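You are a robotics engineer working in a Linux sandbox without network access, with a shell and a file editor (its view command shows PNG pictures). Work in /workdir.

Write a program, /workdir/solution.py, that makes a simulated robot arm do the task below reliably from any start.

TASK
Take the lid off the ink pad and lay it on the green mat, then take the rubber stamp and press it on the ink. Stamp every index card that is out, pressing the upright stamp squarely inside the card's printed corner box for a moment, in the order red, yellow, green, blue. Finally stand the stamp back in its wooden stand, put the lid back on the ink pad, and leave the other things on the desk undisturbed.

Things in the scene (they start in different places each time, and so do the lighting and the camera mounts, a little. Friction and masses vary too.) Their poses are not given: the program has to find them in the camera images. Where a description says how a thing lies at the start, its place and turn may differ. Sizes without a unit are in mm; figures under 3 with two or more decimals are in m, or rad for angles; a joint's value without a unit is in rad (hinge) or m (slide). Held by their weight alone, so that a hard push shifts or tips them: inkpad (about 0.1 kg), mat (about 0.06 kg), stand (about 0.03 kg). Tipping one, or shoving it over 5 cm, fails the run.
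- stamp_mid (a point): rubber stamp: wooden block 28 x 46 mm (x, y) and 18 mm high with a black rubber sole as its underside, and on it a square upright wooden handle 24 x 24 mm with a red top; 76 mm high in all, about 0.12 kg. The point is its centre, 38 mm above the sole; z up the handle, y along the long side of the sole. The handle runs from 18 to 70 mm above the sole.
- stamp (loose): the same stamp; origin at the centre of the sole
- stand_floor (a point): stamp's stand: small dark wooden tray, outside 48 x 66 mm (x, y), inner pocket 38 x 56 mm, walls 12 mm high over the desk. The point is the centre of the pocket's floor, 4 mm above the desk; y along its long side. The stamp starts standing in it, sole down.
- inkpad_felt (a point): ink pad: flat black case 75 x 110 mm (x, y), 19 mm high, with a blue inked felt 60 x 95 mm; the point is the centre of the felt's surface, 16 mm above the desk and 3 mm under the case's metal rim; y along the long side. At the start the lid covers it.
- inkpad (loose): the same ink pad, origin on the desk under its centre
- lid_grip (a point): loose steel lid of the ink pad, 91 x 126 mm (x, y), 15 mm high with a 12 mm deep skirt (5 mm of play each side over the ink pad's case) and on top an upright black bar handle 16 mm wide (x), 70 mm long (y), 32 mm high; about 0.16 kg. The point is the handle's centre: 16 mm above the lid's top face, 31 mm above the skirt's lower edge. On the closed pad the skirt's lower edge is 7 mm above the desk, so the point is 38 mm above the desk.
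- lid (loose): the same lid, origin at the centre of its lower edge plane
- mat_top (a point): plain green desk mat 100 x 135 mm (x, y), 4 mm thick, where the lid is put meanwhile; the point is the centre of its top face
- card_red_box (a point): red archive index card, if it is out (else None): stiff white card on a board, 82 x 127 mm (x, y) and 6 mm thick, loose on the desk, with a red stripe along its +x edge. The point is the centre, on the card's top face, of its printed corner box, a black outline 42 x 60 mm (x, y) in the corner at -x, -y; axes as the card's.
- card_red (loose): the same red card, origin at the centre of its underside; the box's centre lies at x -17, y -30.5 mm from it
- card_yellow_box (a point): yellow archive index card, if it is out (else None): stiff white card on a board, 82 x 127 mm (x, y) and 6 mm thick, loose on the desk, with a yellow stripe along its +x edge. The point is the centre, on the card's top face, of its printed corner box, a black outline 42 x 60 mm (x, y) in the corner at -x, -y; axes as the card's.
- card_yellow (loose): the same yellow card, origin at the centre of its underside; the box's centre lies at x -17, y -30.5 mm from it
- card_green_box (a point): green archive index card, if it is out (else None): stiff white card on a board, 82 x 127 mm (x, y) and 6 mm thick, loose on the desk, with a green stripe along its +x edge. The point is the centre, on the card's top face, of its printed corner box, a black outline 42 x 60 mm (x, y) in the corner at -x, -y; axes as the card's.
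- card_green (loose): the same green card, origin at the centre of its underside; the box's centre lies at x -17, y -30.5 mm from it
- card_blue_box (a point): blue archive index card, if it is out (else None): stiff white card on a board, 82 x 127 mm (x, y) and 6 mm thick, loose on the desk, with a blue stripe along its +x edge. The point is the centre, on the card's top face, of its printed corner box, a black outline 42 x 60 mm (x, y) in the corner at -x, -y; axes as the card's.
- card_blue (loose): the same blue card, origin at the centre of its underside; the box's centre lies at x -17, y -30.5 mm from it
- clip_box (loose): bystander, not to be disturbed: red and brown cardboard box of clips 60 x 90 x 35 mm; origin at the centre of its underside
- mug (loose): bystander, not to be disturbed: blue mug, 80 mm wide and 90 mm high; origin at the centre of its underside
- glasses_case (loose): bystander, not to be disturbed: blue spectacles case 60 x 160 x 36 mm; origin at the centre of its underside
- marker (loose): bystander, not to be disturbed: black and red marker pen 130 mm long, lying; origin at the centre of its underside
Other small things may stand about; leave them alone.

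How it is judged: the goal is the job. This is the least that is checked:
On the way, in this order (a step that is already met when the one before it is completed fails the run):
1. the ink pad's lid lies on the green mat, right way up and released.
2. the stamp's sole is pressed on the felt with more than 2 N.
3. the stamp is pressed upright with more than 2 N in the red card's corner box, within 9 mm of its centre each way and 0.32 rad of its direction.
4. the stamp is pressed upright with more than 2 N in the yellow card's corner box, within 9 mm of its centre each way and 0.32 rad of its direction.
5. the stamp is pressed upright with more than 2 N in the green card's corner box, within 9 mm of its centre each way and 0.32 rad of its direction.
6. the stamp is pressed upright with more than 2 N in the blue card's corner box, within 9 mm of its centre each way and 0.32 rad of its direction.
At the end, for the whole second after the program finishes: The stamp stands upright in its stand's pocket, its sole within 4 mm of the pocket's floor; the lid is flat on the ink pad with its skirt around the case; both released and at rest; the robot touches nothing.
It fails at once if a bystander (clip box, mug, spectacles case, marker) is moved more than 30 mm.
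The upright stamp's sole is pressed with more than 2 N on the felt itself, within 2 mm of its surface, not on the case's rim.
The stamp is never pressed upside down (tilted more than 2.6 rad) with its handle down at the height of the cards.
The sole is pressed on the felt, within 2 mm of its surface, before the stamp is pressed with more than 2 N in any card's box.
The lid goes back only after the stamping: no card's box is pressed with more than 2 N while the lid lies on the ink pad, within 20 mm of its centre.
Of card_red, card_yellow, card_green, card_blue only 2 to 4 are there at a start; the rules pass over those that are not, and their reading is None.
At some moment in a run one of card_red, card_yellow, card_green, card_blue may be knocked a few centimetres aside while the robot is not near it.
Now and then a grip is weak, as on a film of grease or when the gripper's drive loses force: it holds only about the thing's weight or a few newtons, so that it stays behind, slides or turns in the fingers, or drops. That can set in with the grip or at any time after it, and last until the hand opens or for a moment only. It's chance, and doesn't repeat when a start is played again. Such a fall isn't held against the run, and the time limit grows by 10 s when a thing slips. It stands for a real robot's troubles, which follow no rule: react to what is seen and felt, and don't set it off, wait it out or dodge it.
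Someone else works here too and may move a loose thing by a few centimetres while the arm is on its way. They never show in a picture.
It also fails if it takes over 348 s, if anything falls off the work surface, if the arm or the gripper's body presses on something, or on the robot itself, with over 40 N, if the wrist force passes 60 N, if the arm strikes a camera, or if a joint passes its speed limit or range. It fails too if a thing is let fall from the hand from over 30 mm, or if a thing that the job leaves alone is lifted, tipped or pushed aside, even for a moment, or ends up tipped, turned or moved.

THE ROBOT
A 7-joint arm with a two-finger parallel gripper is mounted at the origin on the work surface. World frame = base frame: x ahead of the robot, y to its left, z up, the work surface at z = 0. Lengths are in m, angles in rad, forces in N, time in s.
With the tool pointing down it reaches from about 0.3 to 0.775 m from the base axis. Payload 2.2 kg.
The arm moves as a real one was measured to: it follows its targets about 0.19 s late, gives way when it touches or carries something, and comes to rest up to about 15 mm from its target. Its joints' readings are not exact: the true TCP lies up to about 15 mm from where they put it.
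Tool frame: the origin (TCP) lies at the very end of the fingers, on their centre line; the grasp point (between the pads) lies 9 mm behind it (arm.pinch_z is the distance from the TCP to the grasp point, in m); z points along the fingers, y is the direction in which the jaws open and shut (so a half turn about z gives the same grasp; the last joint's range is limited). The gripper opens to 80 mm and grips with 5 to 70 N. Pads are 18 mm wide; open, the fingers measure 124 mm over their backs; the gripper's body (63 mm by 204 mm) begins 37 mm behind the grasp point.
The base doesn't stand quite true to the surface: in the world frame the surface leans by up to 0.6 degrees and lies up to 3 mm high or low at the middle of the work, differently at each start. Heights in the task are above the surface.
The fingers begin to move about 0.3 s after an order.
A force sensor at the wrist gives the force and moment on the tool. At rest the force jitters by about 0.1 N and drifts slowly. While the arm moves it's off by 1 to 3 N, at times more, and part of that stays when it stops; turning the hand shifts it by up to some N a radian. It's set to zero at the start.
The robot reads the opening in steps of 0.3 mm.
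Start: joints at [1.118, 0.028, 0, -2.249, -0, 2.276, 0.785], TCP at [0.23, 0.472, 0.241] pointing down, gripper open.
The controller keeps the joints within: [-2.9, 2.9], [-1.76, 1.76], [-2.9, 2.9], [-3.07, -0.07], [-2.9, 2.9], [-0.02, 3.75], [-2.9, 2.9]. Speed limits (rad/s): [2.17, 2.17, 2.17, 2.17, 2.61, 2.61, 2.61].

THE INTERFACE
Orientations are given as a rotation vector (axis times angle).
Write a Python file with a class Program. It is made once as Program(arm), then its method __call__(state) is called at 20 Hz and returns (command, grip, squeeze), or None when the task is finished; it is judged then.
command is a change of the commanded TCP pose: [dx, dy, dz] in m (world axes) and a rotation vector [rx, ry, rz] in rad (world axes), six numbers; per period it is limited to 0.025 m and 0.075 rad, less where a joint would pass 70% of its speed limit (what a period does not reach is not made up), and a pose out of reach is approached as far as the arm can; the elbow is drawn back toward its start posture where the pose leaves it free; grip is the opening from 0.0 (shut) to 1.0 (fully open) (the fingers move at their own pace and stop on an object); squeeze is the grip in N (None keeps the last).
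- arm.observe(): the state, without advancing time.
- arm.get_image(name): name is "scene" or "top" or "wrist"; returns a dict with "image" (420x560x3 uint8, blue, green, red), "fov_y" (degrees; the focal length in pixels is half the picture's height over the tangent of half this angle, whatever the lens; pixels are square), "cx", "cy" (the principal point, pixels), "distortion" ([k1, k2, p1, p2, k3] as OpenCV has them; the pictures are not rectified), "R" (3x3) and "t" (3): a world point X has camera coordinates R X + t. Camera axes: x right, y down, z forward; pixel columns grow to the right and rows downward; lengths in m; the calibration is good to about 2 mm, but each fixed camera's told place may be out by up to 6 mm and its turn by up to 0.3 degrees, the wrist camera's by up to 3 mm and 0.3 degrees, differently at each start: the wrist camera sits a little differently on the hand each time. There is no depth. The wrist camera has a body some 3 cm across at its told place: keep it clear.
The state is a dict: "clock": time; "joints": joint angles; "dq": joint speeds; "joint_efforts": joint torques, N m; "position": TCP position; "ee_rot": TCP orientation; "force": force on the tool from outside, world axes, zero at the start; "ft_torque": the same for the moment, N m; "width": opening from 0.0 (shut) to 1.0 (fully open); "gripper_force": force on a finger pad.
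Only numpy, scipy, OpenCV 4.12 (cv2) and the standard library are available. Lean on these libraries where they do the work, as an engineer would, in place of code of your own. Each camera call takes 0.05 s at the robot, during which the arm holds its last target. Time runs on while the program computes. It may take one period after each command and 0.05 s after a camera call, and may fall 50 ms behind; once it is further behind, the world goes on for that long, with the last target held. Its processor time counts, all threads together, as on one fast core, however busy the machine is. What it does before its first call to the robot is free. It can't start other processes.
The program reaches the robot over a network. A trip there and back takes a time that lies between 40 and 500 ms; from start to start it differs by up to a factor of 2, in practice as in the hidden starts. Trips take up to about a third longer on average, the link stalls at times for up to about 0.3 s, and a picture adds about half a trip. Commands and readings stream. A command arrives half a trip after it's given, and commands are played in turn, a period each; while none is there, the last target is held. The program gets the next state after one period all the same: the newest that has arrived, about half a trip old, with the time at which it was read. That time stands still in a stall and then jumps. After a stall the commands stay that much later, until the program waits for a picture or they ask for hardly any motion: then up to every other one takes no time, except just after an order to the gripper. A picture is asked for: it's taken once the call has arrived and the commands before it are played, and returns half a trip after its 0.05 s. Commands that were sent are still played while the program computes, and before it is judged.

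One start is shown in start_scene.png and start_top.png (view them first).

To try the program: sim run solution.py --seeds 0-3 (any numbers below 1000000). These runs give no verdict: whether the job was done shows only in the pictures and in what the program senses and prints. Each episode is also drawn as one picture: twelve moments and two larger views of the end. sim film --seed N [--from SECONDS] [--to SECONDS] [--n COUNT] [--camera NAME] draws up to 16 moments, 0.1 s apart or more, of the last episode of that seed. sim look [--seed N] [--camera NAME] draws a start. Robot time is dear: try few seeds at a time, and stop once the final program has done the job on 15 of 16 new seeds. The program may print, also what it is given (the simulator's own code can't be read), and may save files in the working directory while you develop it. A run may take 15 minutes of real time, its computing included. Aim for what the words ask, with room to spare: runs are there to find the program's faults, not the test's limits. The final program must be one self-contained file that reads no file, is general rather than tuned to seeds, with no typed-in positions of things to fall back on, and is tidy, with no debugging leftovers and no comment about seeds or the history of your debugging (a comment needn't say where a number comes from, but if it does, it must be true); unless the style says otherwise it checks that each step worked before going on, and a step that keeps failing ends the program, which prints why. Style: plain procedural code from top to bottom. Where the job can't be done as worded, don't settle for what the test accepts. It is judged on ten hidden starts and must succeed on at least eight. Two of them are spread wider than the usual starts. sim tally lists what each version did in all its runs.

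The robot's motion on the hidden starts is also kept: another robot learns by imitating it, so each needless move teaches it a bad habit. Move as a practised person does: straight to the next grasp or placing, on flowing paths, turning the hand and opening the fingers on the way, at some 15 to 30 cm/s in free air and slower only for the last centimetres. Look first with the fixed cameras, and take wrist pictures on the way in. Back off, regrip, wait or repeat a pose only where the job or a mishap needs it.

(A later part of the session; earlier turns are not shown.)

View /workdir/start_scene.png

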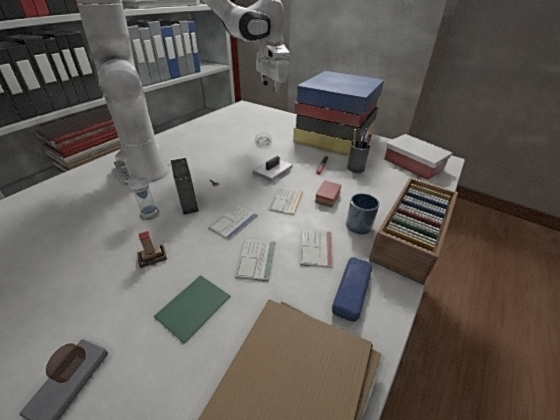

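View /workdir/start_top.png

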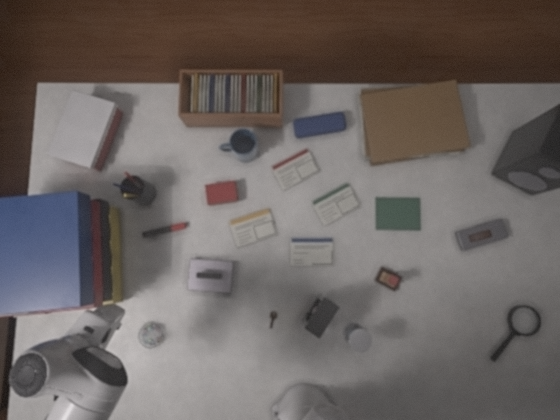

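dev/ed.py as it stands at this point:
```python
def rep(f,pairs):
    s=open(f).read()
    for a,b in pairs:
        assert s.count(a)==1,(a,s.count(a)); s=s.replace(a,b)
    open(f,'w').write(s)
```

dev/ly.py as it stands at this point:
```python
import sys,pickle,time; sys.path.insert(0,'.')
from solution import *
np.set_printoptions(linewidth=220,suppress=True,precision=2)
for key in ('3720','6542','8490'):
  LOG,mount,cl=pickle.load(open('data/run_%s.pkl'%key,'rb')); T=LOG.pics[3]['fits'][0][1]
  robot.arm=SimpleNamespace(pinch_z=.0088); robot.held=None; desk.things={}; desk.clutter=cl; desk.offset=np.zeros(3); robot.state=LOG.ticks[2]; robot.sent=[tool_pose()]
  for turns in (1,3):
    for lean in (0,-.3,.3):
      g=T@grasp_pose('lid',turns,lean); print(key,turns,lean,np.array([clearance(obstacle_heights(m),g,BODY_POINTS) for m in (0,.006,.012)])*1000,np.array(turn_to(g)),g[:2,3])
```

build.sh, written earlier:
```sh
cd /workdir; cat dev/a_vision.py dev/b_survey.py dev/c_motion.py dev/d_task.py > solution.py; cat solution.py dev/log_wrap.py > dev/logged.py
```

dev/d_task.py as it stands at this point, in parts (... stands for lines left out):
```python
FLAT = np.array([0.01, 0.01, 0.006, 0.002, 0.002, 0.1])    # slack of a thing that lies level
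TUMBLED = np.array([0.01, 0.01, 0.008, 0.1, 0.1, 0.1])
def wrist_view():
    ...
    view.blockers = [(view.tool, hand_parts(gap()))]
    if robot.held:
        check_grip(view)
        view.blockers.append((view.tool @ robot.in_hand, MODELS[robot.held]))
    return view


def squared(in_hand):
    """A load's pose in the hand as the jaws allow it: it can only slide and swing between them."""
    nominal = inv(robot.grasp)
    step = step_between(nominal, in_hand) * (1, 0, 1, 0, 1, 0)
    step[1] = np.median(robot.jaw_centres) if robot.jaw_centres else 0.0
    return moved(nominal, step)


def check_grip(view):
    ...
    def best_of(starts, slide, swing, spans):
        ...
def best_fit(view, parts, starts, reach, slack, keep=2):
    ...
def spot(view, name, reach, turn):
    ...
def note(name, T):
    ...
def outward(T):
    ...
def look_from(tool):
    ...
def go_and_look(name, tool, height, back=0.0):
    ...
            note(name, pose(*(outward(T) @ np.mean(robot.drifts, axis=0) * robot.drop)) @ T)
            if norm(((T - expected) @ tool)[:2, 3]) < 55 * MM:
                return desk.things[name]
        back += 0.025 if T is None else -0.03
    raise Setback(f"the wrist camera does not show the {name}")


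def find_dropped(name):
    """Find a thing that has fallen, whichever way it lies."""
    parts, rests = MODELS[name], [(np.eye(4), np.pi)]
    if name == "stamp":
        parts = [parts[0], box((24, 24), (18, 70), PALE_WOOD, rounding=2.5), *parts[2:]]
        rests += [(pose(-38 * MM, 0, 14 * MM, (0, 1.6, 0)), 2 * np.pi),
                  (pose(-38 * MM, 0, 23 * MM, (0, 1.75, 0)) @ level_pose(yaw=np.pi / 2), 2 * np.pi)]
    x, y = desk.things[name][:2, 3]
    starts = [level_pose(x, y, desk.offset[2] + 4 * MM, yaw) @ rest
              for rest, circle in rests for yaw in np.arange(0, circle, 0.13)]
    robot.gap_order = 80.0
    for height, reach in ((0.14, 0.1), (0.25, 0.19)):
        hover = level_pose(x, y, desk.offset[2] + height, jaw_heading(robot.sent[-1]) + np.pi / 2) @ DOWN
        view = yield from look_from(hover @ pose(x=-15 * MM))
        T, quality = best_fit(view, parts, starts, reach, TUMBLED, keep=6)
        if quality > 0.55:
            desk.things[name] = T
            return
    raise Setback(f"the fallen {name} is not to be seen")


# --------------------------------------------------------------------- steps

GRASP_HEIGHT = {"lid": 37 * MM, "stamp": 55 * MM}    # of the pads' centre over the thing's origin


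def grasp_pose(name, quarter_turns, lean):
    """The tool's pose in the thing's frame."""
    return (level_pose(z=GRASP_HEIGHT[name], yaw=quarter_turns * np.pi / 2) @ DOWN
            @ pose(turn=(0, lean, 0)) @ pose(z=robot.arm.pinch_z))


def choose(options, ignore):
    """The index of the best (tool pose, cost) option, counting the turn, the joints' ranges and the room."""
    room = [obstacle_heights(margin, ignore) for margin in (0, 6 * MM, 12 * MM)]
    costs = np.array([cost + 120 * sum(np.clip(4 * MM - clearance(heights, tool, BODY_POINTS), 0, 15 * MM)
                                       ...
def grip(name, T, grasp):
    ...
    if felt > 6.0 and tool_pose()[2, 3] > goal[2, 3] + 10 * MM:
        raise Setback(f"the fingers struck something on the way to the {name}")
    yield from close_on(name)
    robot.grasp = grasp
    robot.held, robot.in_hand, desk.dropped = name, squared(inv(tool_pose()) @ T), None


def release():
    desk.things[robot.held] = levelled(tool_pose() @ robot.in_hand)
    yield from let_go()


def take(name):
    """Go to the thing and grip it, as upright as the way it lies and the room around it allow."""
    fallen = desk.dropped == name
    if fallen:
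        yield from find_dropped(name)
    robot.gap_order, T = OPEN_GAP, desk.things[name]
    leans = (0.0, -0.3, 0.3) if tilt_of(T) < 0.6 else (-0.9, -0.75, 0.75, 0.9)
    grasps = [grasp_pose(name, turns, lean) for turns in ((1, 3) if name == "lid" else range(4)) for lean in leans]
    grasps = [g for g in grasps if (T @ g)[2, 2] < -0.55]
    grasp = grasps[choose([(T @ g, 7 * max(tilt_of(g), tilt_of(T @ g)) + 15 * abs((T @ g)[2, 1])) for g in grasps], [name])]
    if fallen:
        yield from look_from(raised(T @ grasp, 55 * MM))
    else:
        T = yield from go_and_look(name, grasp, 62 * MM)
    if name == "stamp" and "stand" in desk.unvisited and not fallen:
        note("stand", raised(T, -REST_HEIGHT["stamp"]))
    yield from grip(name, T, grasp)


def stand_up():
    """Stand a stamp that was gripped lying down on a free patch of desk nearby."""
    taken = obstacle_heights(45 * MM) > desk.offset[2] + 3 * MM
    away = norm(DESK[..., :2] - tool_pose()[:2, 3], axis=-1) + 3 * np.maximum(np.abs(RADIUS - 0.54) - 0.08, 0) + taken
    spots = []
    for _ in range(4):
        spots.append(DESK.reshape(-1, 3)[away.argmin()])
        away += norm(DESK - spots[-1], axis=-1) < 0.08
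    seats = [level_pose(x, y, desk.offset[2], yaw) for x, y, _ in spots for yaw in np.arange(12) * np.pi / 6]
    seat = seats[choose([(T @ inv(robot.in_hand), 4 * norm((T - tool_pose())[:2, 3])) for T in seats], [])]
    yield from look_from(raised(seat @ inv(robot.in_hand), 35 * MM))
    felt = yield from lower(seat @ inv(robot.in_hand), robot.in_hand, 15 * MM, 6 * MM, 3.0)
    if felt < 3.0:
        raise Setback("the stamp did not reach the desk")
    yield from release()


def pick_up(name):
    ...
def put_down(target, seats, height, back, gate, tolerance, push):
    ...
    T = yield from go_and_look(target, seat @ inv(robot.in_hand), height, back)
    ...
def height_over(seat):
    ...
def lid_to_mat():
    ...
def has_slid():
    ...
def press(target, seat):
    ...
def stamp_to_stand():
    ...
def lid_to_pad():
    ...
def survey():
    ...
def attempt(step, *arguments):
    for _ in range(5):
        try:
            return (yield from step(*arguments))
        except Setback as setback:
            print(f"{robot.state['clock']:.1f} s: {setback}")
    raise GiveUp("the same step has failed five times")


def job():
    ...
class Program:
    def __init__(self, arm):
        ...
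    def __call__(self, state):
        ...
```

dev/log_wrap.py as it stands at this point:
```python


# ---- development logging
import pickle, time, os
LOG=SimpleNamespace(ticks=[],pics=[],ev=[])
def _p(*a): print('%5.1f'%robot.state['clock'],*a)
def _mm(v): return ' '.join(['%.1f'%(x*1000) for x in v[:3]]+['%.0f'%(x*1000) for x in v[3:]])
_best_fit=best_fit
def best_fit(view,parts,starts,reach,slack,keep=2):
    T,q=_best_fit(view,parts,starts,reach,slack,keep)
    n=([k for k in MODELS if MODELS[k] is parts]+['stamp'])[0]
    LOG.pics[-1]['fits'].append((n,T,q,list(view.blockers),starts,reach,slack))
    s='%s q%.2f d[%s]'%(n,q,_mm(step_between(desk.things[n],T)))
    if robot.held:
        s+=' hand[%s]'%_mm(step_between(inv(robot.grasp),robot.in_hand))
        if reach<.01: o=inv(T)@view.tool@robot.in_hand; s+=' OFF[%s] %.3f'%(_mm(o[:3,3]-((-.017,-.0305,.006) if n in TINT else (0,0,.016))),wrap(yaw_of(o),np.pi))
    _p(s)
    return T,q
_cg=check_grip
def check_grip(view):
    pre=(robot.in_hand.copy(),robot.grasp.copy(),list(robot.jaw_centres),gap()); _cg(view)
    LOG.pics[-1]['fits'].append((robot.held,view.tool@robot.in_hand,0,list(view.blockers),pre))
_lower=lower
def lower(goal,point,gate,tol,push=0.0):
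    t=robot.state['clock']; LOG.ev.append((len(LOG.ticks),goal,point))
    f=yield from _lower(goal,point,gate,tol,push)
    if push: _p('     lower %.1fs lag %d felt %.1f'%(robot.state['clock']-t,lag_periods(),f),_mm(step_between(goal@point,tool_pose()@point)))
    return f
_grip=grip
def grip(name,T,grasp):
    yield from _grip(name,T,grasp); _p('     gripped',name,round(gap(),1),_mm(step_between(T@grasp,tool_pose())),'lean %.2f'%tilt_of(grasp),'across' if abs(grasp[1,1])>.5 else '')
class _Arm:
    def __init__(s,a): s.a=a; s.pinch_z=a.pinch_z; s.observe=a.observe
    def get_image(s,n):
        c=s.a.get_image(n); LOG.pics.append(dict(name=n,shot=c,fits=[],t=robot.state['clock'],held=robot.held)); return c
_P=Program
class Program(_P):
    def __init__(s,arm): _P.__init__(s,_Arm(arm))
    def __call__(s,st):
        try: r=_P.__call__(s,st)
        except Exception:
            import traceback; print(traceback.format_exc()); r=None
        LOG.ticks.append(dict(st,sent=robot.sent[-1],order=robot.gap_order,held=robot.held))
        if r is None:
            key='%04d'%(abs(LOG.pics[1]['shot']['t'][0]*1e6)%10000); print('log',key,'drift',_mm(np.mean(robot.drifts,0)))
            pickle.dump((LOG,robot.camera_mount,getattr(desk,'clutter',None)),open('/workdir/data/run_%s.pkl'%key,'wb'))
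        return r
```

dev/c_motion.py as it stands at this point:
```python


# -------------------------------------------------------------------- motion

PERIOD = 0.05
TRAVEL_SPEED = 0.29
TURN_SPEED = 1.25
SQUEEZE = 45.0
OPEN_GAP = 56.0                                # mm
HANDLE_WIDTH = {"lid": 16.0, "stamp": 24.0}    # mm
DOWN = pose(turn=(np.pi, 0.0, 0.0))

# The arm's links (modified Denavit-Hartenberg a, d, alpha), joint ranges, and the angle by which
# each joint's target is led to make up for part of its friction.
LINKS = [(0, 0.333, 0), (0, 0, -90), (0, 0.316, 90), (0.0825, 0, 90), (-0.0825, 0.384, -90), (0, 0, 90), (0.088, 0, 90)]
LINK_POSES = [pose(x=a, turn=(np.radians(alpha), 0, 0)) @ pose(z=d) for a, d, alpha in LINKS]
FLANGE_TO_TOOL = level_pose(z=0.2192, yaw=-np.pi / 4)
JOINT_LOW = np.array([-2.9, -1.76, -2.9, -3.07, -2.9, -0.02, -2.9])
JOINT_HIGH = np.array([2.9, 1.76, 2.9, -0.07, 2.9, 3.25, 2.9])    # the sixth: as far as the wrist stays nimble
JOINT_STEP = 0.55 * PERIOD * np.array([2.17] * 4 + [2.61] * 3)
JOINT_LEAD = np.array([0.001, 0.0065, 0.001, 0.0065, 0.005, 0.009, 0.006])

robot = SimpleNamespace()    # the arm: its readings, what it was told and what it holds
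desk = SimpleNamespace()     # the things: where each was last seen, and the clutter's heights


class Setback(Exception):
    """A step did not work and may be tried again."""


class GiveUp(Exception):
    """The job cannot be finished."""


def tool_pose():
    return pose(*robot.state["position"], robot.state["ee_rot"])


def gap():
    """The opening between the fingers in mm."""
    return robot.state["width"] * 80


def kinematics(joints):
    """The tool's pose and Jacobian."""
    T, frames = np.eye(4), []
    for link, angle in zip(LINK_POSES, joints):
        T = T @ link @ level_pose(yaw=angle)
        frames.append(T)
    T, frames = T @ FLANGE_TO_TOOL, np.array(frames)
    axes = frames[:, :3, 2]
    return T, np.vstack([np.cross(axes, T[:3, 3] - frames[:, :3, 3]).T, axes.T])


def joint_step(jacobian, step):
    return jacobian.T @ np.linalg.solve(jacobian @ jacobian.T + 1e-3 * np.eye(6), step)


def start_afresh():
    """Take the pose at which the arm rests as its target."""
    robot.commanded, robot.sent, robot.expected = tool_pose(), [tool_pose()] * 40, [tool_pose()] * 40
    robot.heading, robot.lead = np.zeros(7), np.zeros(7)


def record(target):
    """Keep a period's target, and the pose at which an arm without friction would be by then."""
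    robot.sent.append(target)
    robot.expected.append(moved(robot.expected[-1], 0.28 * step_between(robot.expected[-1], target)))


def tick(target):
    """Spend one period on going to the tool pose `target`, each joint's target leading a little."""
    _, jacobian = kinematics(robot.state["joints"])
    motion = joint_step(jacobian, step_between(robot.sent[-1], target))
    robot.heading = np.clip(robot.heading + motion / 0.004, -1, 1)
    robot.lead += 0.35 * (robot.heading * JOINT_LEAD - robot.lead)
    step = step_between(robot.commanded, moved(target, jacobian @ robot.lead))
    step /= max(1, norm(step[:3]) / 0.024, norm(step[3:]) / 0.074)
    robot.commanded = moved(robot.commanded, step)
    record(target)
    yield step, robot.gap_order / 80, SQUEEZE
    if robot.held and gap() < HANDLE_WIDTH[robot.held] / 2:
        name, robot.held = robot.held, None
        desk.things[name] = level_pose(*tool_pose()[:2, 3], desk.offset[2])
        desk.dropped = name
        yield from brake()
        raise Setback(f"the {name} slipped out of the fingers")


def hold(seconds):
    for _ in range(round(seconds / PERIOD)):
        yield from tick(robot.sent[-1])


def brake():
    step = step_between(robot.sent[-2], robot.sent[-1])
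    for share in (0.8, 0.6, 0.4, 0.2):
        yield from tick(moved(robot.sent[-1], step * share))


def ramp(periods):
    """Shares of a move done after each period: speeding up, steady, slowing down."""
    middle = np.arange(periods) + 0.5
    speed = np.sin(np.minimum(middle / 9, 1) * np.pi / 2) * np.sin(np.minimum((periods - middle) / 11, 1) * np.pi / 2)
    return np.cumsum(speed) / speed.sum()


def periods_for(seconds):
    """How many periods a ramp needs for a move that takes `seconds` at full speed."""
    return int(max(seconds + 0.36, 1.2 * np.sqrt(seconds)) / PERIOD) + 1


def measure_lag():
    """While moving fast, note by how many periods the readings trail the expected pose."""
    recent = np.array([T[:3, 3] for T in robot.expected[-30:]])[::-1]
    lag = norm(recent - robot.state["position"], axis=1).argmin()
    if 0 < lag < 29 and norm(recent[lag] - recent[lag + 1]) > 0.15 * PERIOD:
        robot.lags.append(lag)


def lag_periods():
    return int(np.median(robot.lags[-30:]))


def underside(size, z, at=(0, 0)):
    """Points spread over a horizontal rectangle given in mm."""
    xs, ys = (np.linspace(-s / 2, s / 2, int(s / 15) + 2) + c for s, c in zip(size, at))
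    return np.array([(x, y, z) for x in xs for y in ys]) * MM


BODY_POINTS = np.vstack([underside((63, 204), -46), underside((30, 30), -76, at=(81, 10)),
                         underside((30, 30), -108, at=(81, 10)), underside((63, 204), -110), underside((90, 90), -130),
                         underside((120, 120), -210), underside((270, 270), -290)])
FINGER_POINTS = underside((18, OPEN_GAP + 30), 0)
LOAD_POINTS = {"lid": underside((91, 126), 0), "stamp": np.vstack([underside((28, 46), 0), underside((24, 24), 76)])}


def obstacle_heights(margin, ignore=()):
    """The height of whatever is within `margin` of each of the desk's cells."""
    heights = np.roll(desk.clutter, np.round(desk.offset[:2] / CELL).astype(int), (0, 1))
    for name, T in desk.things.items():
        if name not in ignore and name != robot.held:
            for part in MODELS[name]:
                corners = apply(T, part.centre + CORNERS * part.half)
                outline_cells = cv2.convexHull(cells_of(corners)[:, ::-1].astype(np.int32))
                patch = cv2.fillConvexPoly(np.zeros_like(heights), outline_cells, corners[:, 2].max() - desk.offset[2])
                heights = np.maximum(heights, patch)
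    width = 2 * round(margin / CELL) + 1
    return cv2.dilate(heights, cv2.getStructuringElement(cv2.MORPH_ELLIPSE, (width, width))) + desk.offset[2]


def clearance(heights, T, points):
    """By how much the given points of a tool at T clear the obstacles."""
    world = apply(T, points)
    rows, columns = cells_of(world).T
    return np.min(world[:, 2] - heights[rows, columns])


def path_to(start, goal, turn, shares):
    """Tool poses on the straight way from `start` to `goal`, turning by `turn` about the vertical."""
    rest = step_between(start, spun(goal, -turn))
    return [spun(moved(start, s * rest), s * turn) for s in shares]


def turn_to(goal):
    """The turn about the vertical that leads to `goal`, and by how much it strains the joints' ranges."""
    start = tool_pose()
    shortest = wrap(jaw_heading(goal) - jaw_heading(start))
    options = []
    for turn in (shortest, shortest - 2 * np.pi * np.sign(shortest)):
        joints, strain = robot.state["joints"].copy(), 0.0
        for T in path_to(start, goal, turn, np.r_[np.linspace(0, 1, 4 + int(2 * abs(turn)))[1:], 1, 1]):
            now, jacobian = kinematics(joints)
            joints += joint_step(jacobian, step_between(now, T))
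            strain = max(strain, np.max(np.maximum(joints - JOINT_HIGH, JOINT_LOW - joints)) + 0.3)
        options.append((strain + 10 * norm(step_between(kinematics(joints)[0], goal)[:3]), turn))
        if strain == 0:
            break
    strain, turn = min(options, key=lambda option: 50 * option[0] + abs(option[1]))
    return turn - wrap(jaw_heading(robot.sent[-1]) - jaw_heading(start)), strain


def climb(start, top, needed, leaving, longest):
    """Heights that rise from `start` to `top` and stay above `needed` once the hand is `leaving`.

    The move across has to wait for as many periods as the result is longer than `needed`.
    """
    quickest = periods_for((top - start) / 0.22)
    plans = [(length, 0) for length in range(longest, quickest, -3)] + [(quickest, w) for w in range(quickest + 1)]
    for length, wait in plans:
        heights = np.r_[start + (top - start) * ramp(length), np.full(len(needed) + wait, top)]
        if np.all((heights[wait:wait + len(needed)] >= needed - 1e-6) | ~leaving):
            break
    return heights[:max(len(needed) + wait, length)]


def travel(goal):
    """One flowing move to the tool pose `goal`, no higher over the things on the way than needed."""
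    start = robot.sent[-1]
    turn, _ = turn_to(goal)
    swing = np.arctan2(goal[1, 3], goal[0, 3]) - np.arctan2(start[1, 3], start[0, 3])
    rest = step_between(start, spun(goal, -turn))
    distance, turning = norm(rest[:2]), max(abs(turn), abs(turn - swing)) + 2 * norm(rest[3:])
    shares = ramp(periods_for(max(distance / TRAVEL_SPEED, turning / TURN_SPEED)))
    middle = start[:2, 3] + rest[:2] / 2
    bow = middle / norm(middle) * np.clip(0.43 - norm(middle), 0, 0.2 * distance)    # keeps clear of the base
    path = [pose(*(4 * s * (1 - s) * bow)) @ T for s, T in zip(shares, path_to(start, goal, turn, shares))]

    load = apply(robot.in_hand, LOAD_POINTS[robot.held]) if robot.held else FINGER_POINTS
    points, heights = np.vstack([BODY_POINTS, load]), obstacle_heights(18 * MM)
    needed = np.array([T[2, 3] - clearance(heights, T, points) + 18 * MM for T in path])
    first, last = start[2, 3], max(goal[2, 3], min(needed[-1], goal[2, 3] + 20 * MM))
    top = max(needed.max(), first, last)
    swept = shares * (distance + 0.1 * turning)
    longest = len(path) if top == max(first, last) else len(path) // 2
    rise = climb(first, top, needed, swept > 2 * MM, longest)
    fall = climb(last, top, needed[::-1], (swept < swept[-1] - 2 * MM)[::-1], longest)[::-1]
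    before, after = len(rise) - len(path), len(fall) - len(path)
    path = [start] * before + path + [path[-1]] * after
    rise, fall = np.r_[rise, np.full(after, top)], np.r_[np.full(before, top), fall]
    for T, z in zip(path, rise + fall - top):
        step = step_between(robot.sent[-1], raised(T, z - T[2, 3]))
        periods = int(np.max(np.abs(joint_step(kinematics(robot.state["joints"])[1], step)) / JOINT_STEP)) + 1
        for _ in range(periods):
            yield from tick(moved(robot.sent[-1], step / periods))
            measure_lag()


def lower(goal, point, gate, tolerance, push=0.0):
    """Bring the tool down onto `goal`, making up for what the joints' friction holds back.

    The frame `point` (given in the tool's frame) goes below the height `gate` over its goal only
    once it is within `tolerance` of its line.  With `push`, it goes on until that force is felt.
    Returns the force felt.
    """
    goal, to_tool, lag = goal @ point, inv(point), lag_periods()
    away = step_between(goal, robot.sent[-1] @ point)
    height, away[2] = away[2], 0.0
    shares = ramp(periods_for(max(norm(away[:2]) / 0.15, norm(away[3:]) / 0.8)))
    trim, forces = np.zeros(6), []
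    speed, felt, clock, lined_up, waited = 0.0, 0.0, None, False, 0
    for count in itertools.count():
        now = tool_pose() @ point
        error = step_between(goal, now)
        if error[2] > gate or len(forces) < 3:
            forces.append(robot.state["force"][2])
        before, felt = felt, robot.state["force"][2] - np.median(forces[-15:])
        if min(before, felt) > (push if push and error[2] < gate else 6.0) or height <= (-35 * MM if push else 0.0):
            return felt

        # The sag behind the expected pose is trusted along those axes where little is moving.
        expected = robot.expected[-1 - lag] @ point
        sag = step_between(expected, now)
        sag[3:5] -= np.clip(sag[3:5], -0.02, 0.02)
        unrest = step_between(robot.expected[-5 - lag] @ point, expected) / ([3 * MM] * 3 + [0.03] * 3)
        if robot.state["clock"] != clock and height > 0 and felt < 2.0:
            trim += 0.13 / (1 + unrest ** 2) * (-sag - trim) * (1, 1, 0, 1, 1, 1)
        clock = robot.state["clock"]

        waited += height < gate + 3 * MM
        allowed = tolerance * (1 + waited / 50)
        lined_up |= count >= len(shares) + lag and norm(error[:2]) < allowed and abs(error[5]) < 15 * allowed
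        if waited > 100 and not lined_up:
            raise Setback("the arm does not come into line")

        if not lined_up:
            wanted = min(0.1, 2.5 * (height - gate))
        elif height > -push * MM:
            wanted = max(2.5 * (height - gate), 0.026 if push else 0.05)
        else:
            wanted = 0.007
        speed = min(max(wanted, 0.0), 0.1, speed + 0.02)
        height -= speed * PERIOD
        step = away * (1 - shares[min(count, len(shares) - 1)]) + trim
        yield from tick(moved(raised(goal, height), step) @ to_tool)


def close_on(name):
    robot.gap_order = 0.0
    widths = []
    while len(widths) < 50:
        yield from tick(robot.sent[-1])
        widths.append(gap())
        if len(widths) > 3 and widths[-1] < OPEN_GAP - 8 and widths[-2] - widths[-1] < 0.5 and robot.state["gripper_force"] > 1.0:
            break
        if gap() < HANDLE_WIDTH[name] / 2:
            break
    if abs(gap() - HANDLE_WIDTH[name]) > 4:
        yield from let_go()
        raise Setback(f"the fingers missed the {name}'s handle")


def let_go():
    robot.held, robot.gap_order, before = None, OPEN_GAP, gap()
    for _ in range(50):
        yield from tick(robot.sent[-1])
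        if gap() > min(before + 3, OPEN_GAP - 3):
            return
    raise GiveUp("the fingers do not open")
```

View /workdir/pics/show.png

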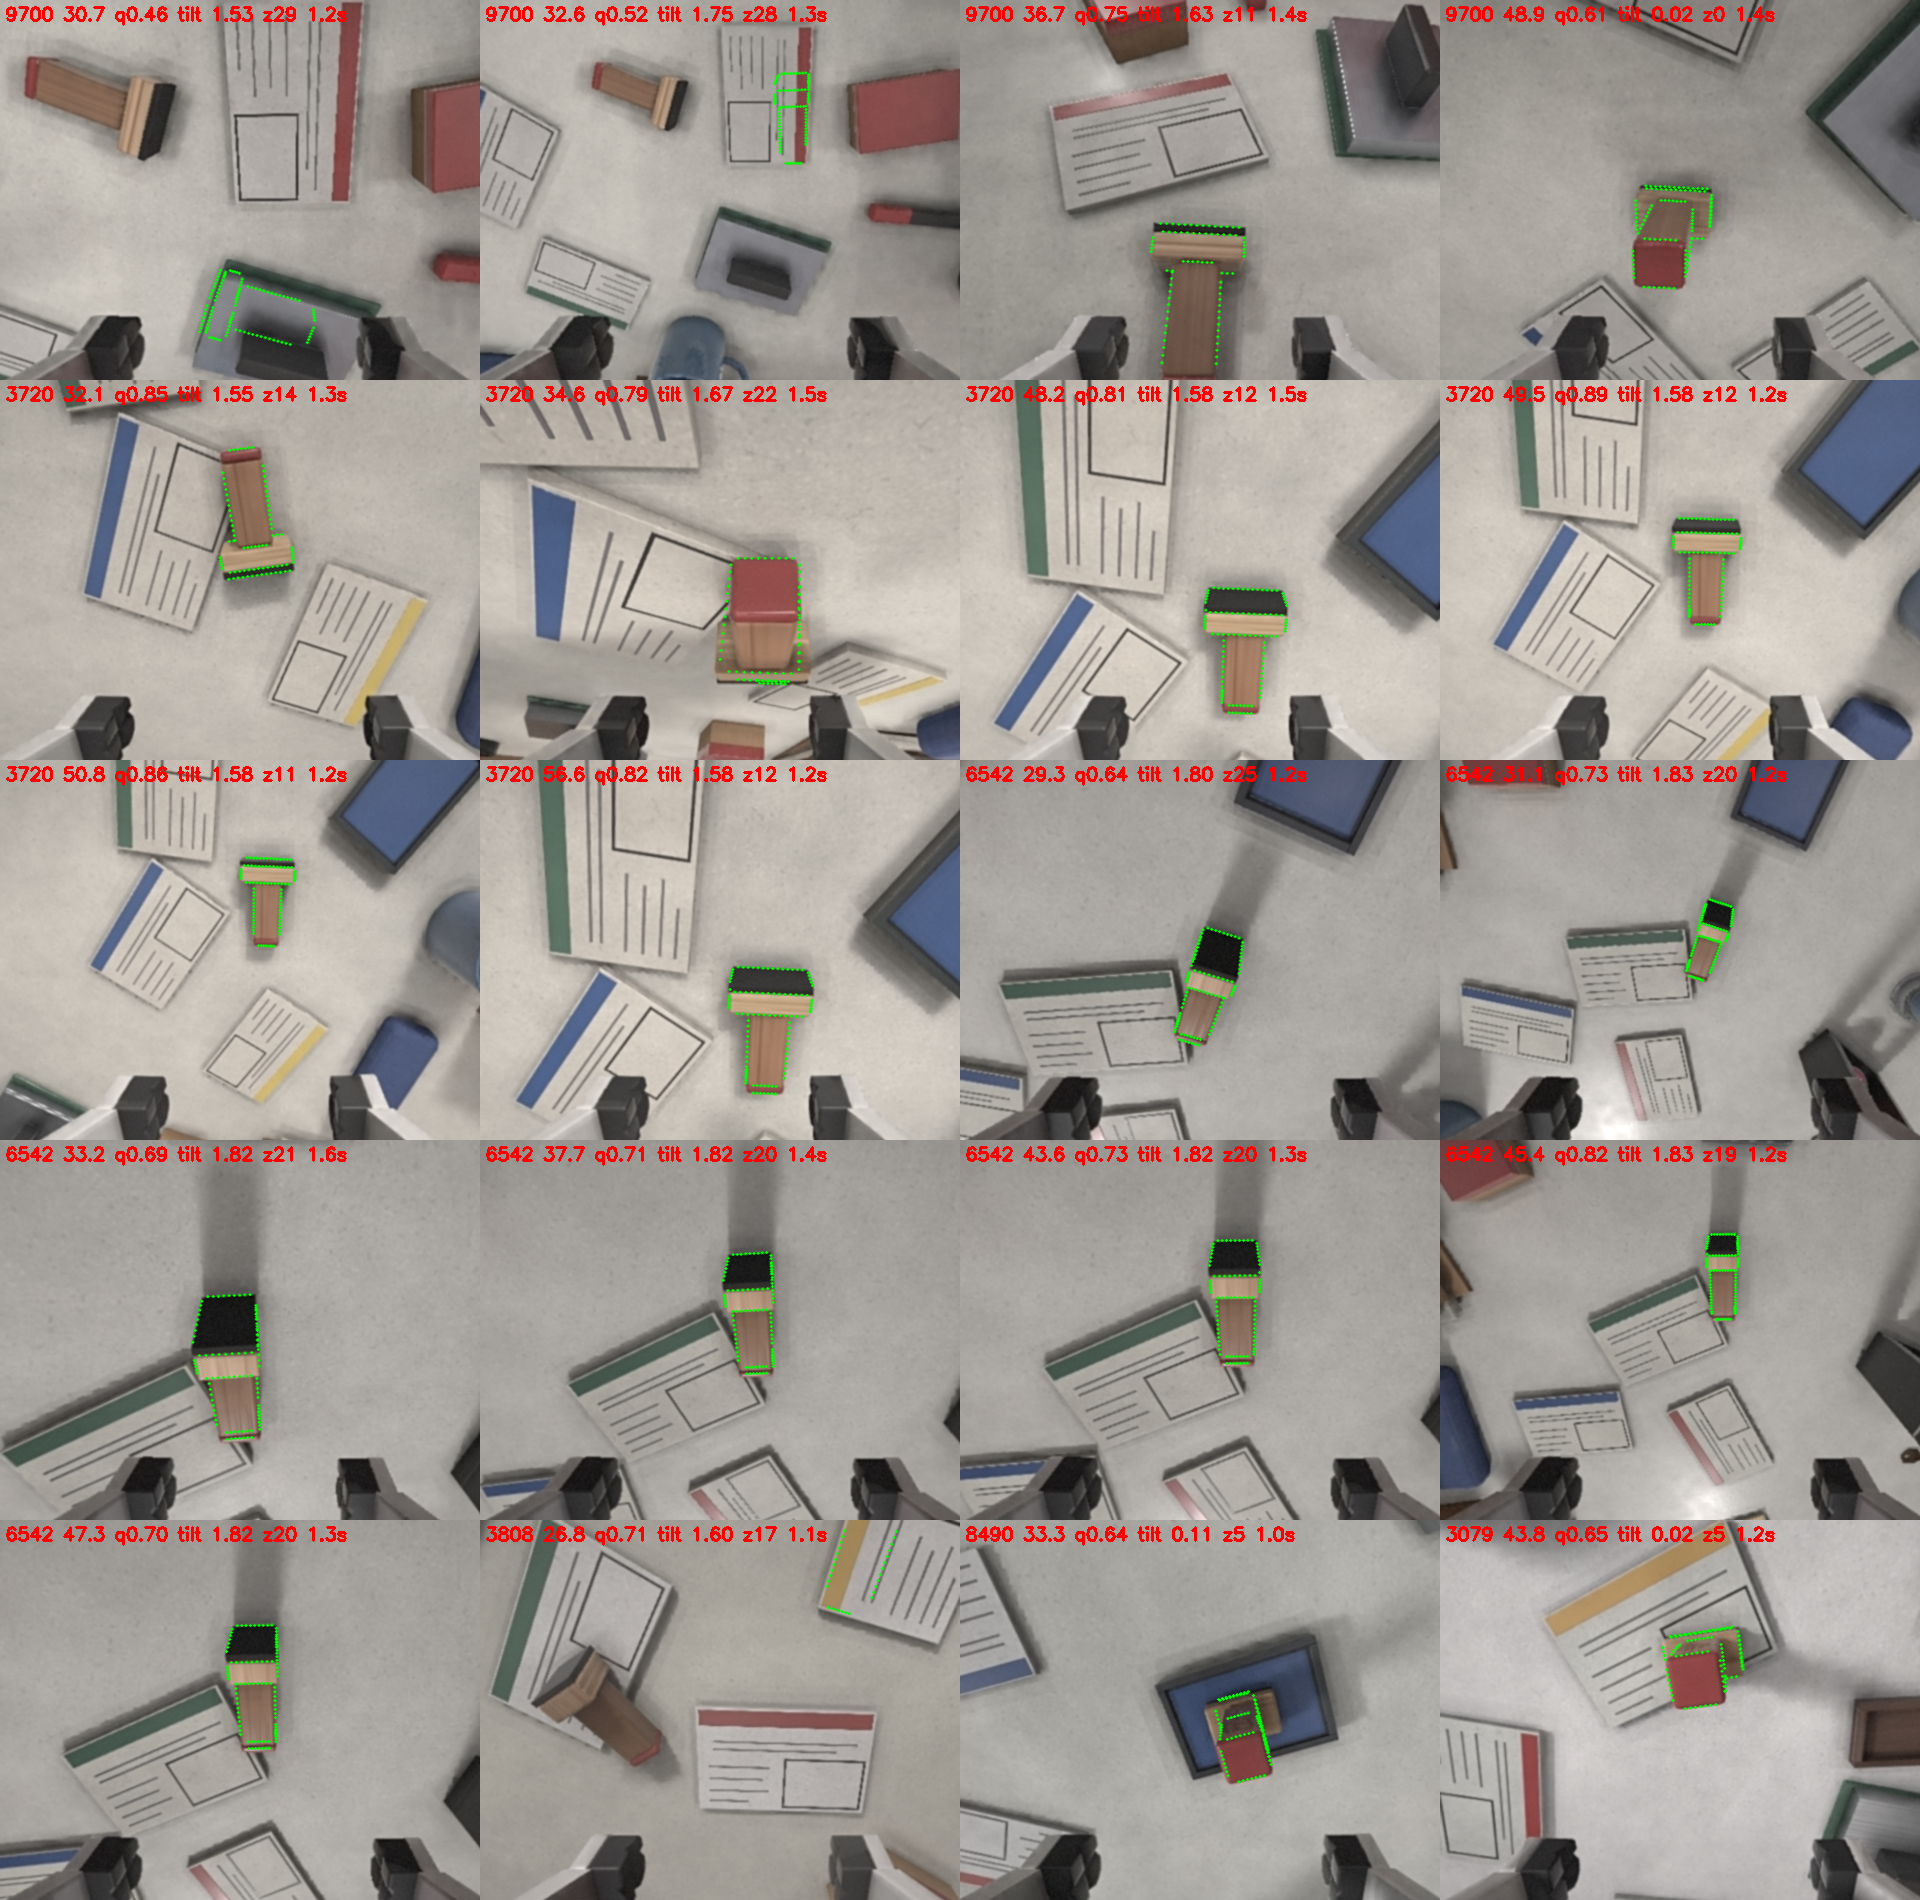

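```bash
cd /workdir && python3 - <<'E'
import sys,re; sys.path.insert(0,'dev')
from ed import rep
s=open('dev/d_task.py').read()
a=s.index("def find_dropped("); b=s.index("# --------------------------------------------------------------------- steps")
s=s[:a]+'''# The ways a fallen thing comes to rest: its pose about its middle, and the turn after which it repeats.
RESTS = {"lid": [(np.eye(4), np.pi)],
         "stamp": [(np.eye(4), np.pi), (pose(-38 * MM, 0, 14 * MM, (0, 1.6, 0)), 2 * np.pi),
                   (pose(-38 * MM, 0, 23 * MM, (0, 1.78, 0)) @ level_pose(yaw=np.pi / 2), 2 * np.pi)]}
FALLEN = {"lid": MODELS["lid"],
          "stamp": [MODELS["stamp"][0], box((24, 24), (18, 70), PALE_WOOD, rounding=2.5),
                    MODELS["stamp"][2], box((28, 46), (0, 4), DARK)]}


def shows_handle(view, name, T):
    """Whether the picture has the handle's colour all over the place where a thing at T has its handle."""
    handle = MODELS[name][1]
    pixels = project(view, apply(T, handle.centre + CORNERS * handle.half * 0.65))
    colours = sample(view.log, pixels[None])[0] - np.median(view.log[::8, ::8], axis=(0, 1))
    in_picture = np.all((pixels > 5) & (pixels < view.size - 6))
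    return in_picture and np.sum(colours @ FALLEN[name][1].look > 0.15) >= 7


def spot_fallen(view, name, place, reach):
    """The pose of a thing that rests in any way within `reach` of `place`, or None."""
    for pitch in (0.13, 0.1):
        fits = []
        for rest, circle in RESTS[name]:
            starts = [level_pose(*place, desk.offset[2] + 3 * MM, yaw) @ rest for yaw in np.arange(0, circle, pitch)]
            T, quality = best_fit(view, FALLEN[name], starts, reach, TUMBLED, keep=5)
            fits.append((quality * shows_handle(view, name, T), T))
        quality, T = max(fits, key=lambda fit: fit[0])
        if quality == 0:
            break
        place, reach = (T @ pose(z=38 * MM))[:2, 3], 30 * MM
    return T if quality > 0.52 else None


def find_dropped(name):
    """Look from above for a thing that has fallen, whichever way it lies."""
    robot.gap_order, place = 80.0, desk.things[name][:2, 3]
    for height, reach in ((0.15, 0.12), (0.27, 0.22)):
        hover = level_pose(*place, desk.offset[2] + height, jaw_heading(robot.sent[-1]) + np.pi / 2) @ DOWN
        view = yield from look_from(hover @ pose(x=-15 * MM))
        T = spot_fallen(view, name, place, reach)
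        if T is not None:
            desk.things[name] = T
            return
    raise Setback(f"the fallen {name} is not to be seen")


'''+s[b:]
a=s.index("def grip(name"); b=s.index("def stand_up")
s=s[:a]+'''def release():
    desk.things[robot.held] = levelled(tool_pose() @ robot.in_hand)
    yield from let_go()


def take(name):
    """Go to the thing and grip it, as upright as the way it lies and the room around it allow."""
    fallen, desk.astray = desk.astray == name, name    # until it is in the fingers
    if fallen:
        yield from find_dropped(name)
    robot.gap_order, T = OPEN_GAP, desk.things[name]
    lying = tilt_of(T) > 0.6
    grasps = [grasp_pose(name, turns, lean) for turns in ((1, 3) if name == "lid" else range(4))
              for lean in ((-0.9, -0.75, 0.75, 0.9) if lying else (0.0, -0.3, 0.3))]
    grasps = [g for g in grasps if (T @ g)[2, 2] < -0.55] or grasps
    costs = [7 * max(tilt_of(g), tilt_of(T @ g)) + 15 * abs((T @ g)[2, 1]) + 5 * end_on(g) for g in grasps]
    grasp = grasps[choose([(T @ g, cost) for g, cost in zip(grasps, costs)], [name])]
    if fallen:
        view = yield from look_from(raised(T @ grasp, 60 * MM))
        closer, quality = best_fit(view, FALLEN[name], [T], 15 * MM, TUMBLED)
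        if quality > 0.6 and not end_on(grasp):
            T = closer
    else:
        T = yield from go_and_look(name, grasp, 62 * MM)
        if name == "stamp" and "stand" in desk.unvisited:
            note("stand", raised(T, -REST_HEIGHT["stamp"]))

    felt = yield from lower(T @ grasp, np.eye(4), 26 * MM, 4 * MM)
    if felt > 6.0 and (tool_pose() - T @ grasp)[2, 3] > 10 * MM:
        raise Setback(f"the fingers struck something on the way to the {name}")
    yield from close_on(name)
    robot.grasp = grasp
    robot.held, robot.in_hand, desk.astray = name, squared(inv(tool_pose()) @ T), None


'''+s[b:]
s=s.replace("desk.dropped","desk.astray")
open('dev/d_task.py','w').write(s)
rep('dev/d_task.py',[
("    if robot.held:\n        check_grip(view)\n","    if robot.held:\n        if not end_on(robot.grasp):\n            check_grip(view)\n"),
("def squared(in_hand):",'''def end_on(grasp):
    """Whether the hand leans so that its camera sees only the top of what it holds."""
    return grasp[2, 0] > 0.5


def squared(in_hand):'''),
("def grasp_pose(name, quarter_turns, lean):\n    \"\"\"The tool's pose in the thing's frame.\"\"\"\n    return (level_pose(z=GRASP_HEIGHT[name], yaw=quarter_turns * np.pi / 2) @ DOWN\n            @ pose(turn=(0, lean, 0)) @ pose(z=robot.arm.pinch_z))",
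 "def grasp_pose(name, quarter_turns, lean):\n    \"\"\"The tool's pose in the thing's frame.\"\"\"\n    height = GRASP_HEIGHT[name] - 4 * MM * (abs(lean) > 0.6)\n    return (level_pose(z=height, yaw=quarter_turns * np.pi / 2) @ DOWN\n            @ pose(turn=(0, lean, 0)) @ pose(z=robot.arm.pinch_z))"),
("    for _ in range(5):\n        try","    for _ in range(6):\n        try"),("failed five times","failed six times"),
])
rep('dev/c_motion.py',[("desk.dropped","desk.astray"),
('''    """Tool poses on the straight way from `start` to `goal`, turning by `turn` about the vertical."""
    rest = step_between(start, spun(goal, -turn))
    return [spun(moved(start, s * rest), s * turn) for s in shares]
''','''    """Tool poses from `start` to `goal`, turning by `turn` about the vertical and bowing clear of the base."""
    rest = step_between(start, spun(goal, -turn))
    middle = start[:2, 3] + rest[:2] / 2
    bow = middle / norm(middle) * np.clip(0.43 - norm(middle), 0, 0.25 * norm(rest[:2]))
    return [pose(*(4 * s * (1 - s) * bow)) @ spun(moved(start, s * rest), s * turn) for s in shares]
'''),
('''    middle = start[:2, 3] + rest[:2] / 2
    bow = middle / norm(middle) * np.clip(0.43 - norm(middle), 0, 0.2 * distance)    # keeps clear of the base
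    path = [pose(*(4 * s * (1 - s) * bow)) @ T for s, T in zip(shares, path_to(start, goal, turn, shares))]
''','''    path = path_to(start, goal, turn, shares)
'''),
("        for T in path_to(start, goal, turn, np.r_[np.linspace(0, 1, 4 + int(2 * abs(turn)))[1:], 1, 1]):","        steps = 4 + int(2 * abs(turn) + 15 * norm((goal - start)[:3, 3]))\n        for T in path_to(start, goal, turn, np.r_[np.linspace(0, 1, steps)[1:], 1, 1]):"),
])
s=open('dev/log_wrap.py').read()
a=s.index("_grip=grip"); b=s.index("class _Arm")
s=s[:a]+'''_take=take
def take(name):
    yield from _take(name); _p('     gripped',name,round(gap(),1),_mm(step_between(LOG.ev[-1][1],tool_pose())),'lean %.2f'%robot.grasp[2,0],'across' if abs(robot.grasp[1,1])>.5 else '')
'''+s[b:]
s=s.replace("    _p(s)\n","    if len(starts)<20 or slack is FLAT or q>.5: _p(s)\n")
open('dev/log_wrap.py','w').write(s)
E
sh dev/build.sh; python3 dev/ly.py | grep -v 0.3\ ; python3 - <<'E'
import sys; sys.path.insert(0,'dev')
from lying import *
def f(v,x,y):
    T=spot_fallen(v,'stamp',(x,y),.22 if v.pose[2,3]>.3 else .14); return (T,1) if T is not None else (pose(.5,0,-9),0)
run(f)
E
```

View /workdir/pics/show.png

```text
3720 1 0 [ -9.65  -9.65 -19.65] [0.28 0.  ] [0.64 0.2 ]
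6542 1 0 [80.21 80.21 80.21] [0.24 0.  ] [ 0.4  -0.34]
6542 3 0 [80.21 80.21 80.21] [-2.91  0.  ] [ 0.4  -0.34]
8490 1 0 [82.86 82.86 82.86] [0.33 0.  ] [ 0.4  -0.33]
```

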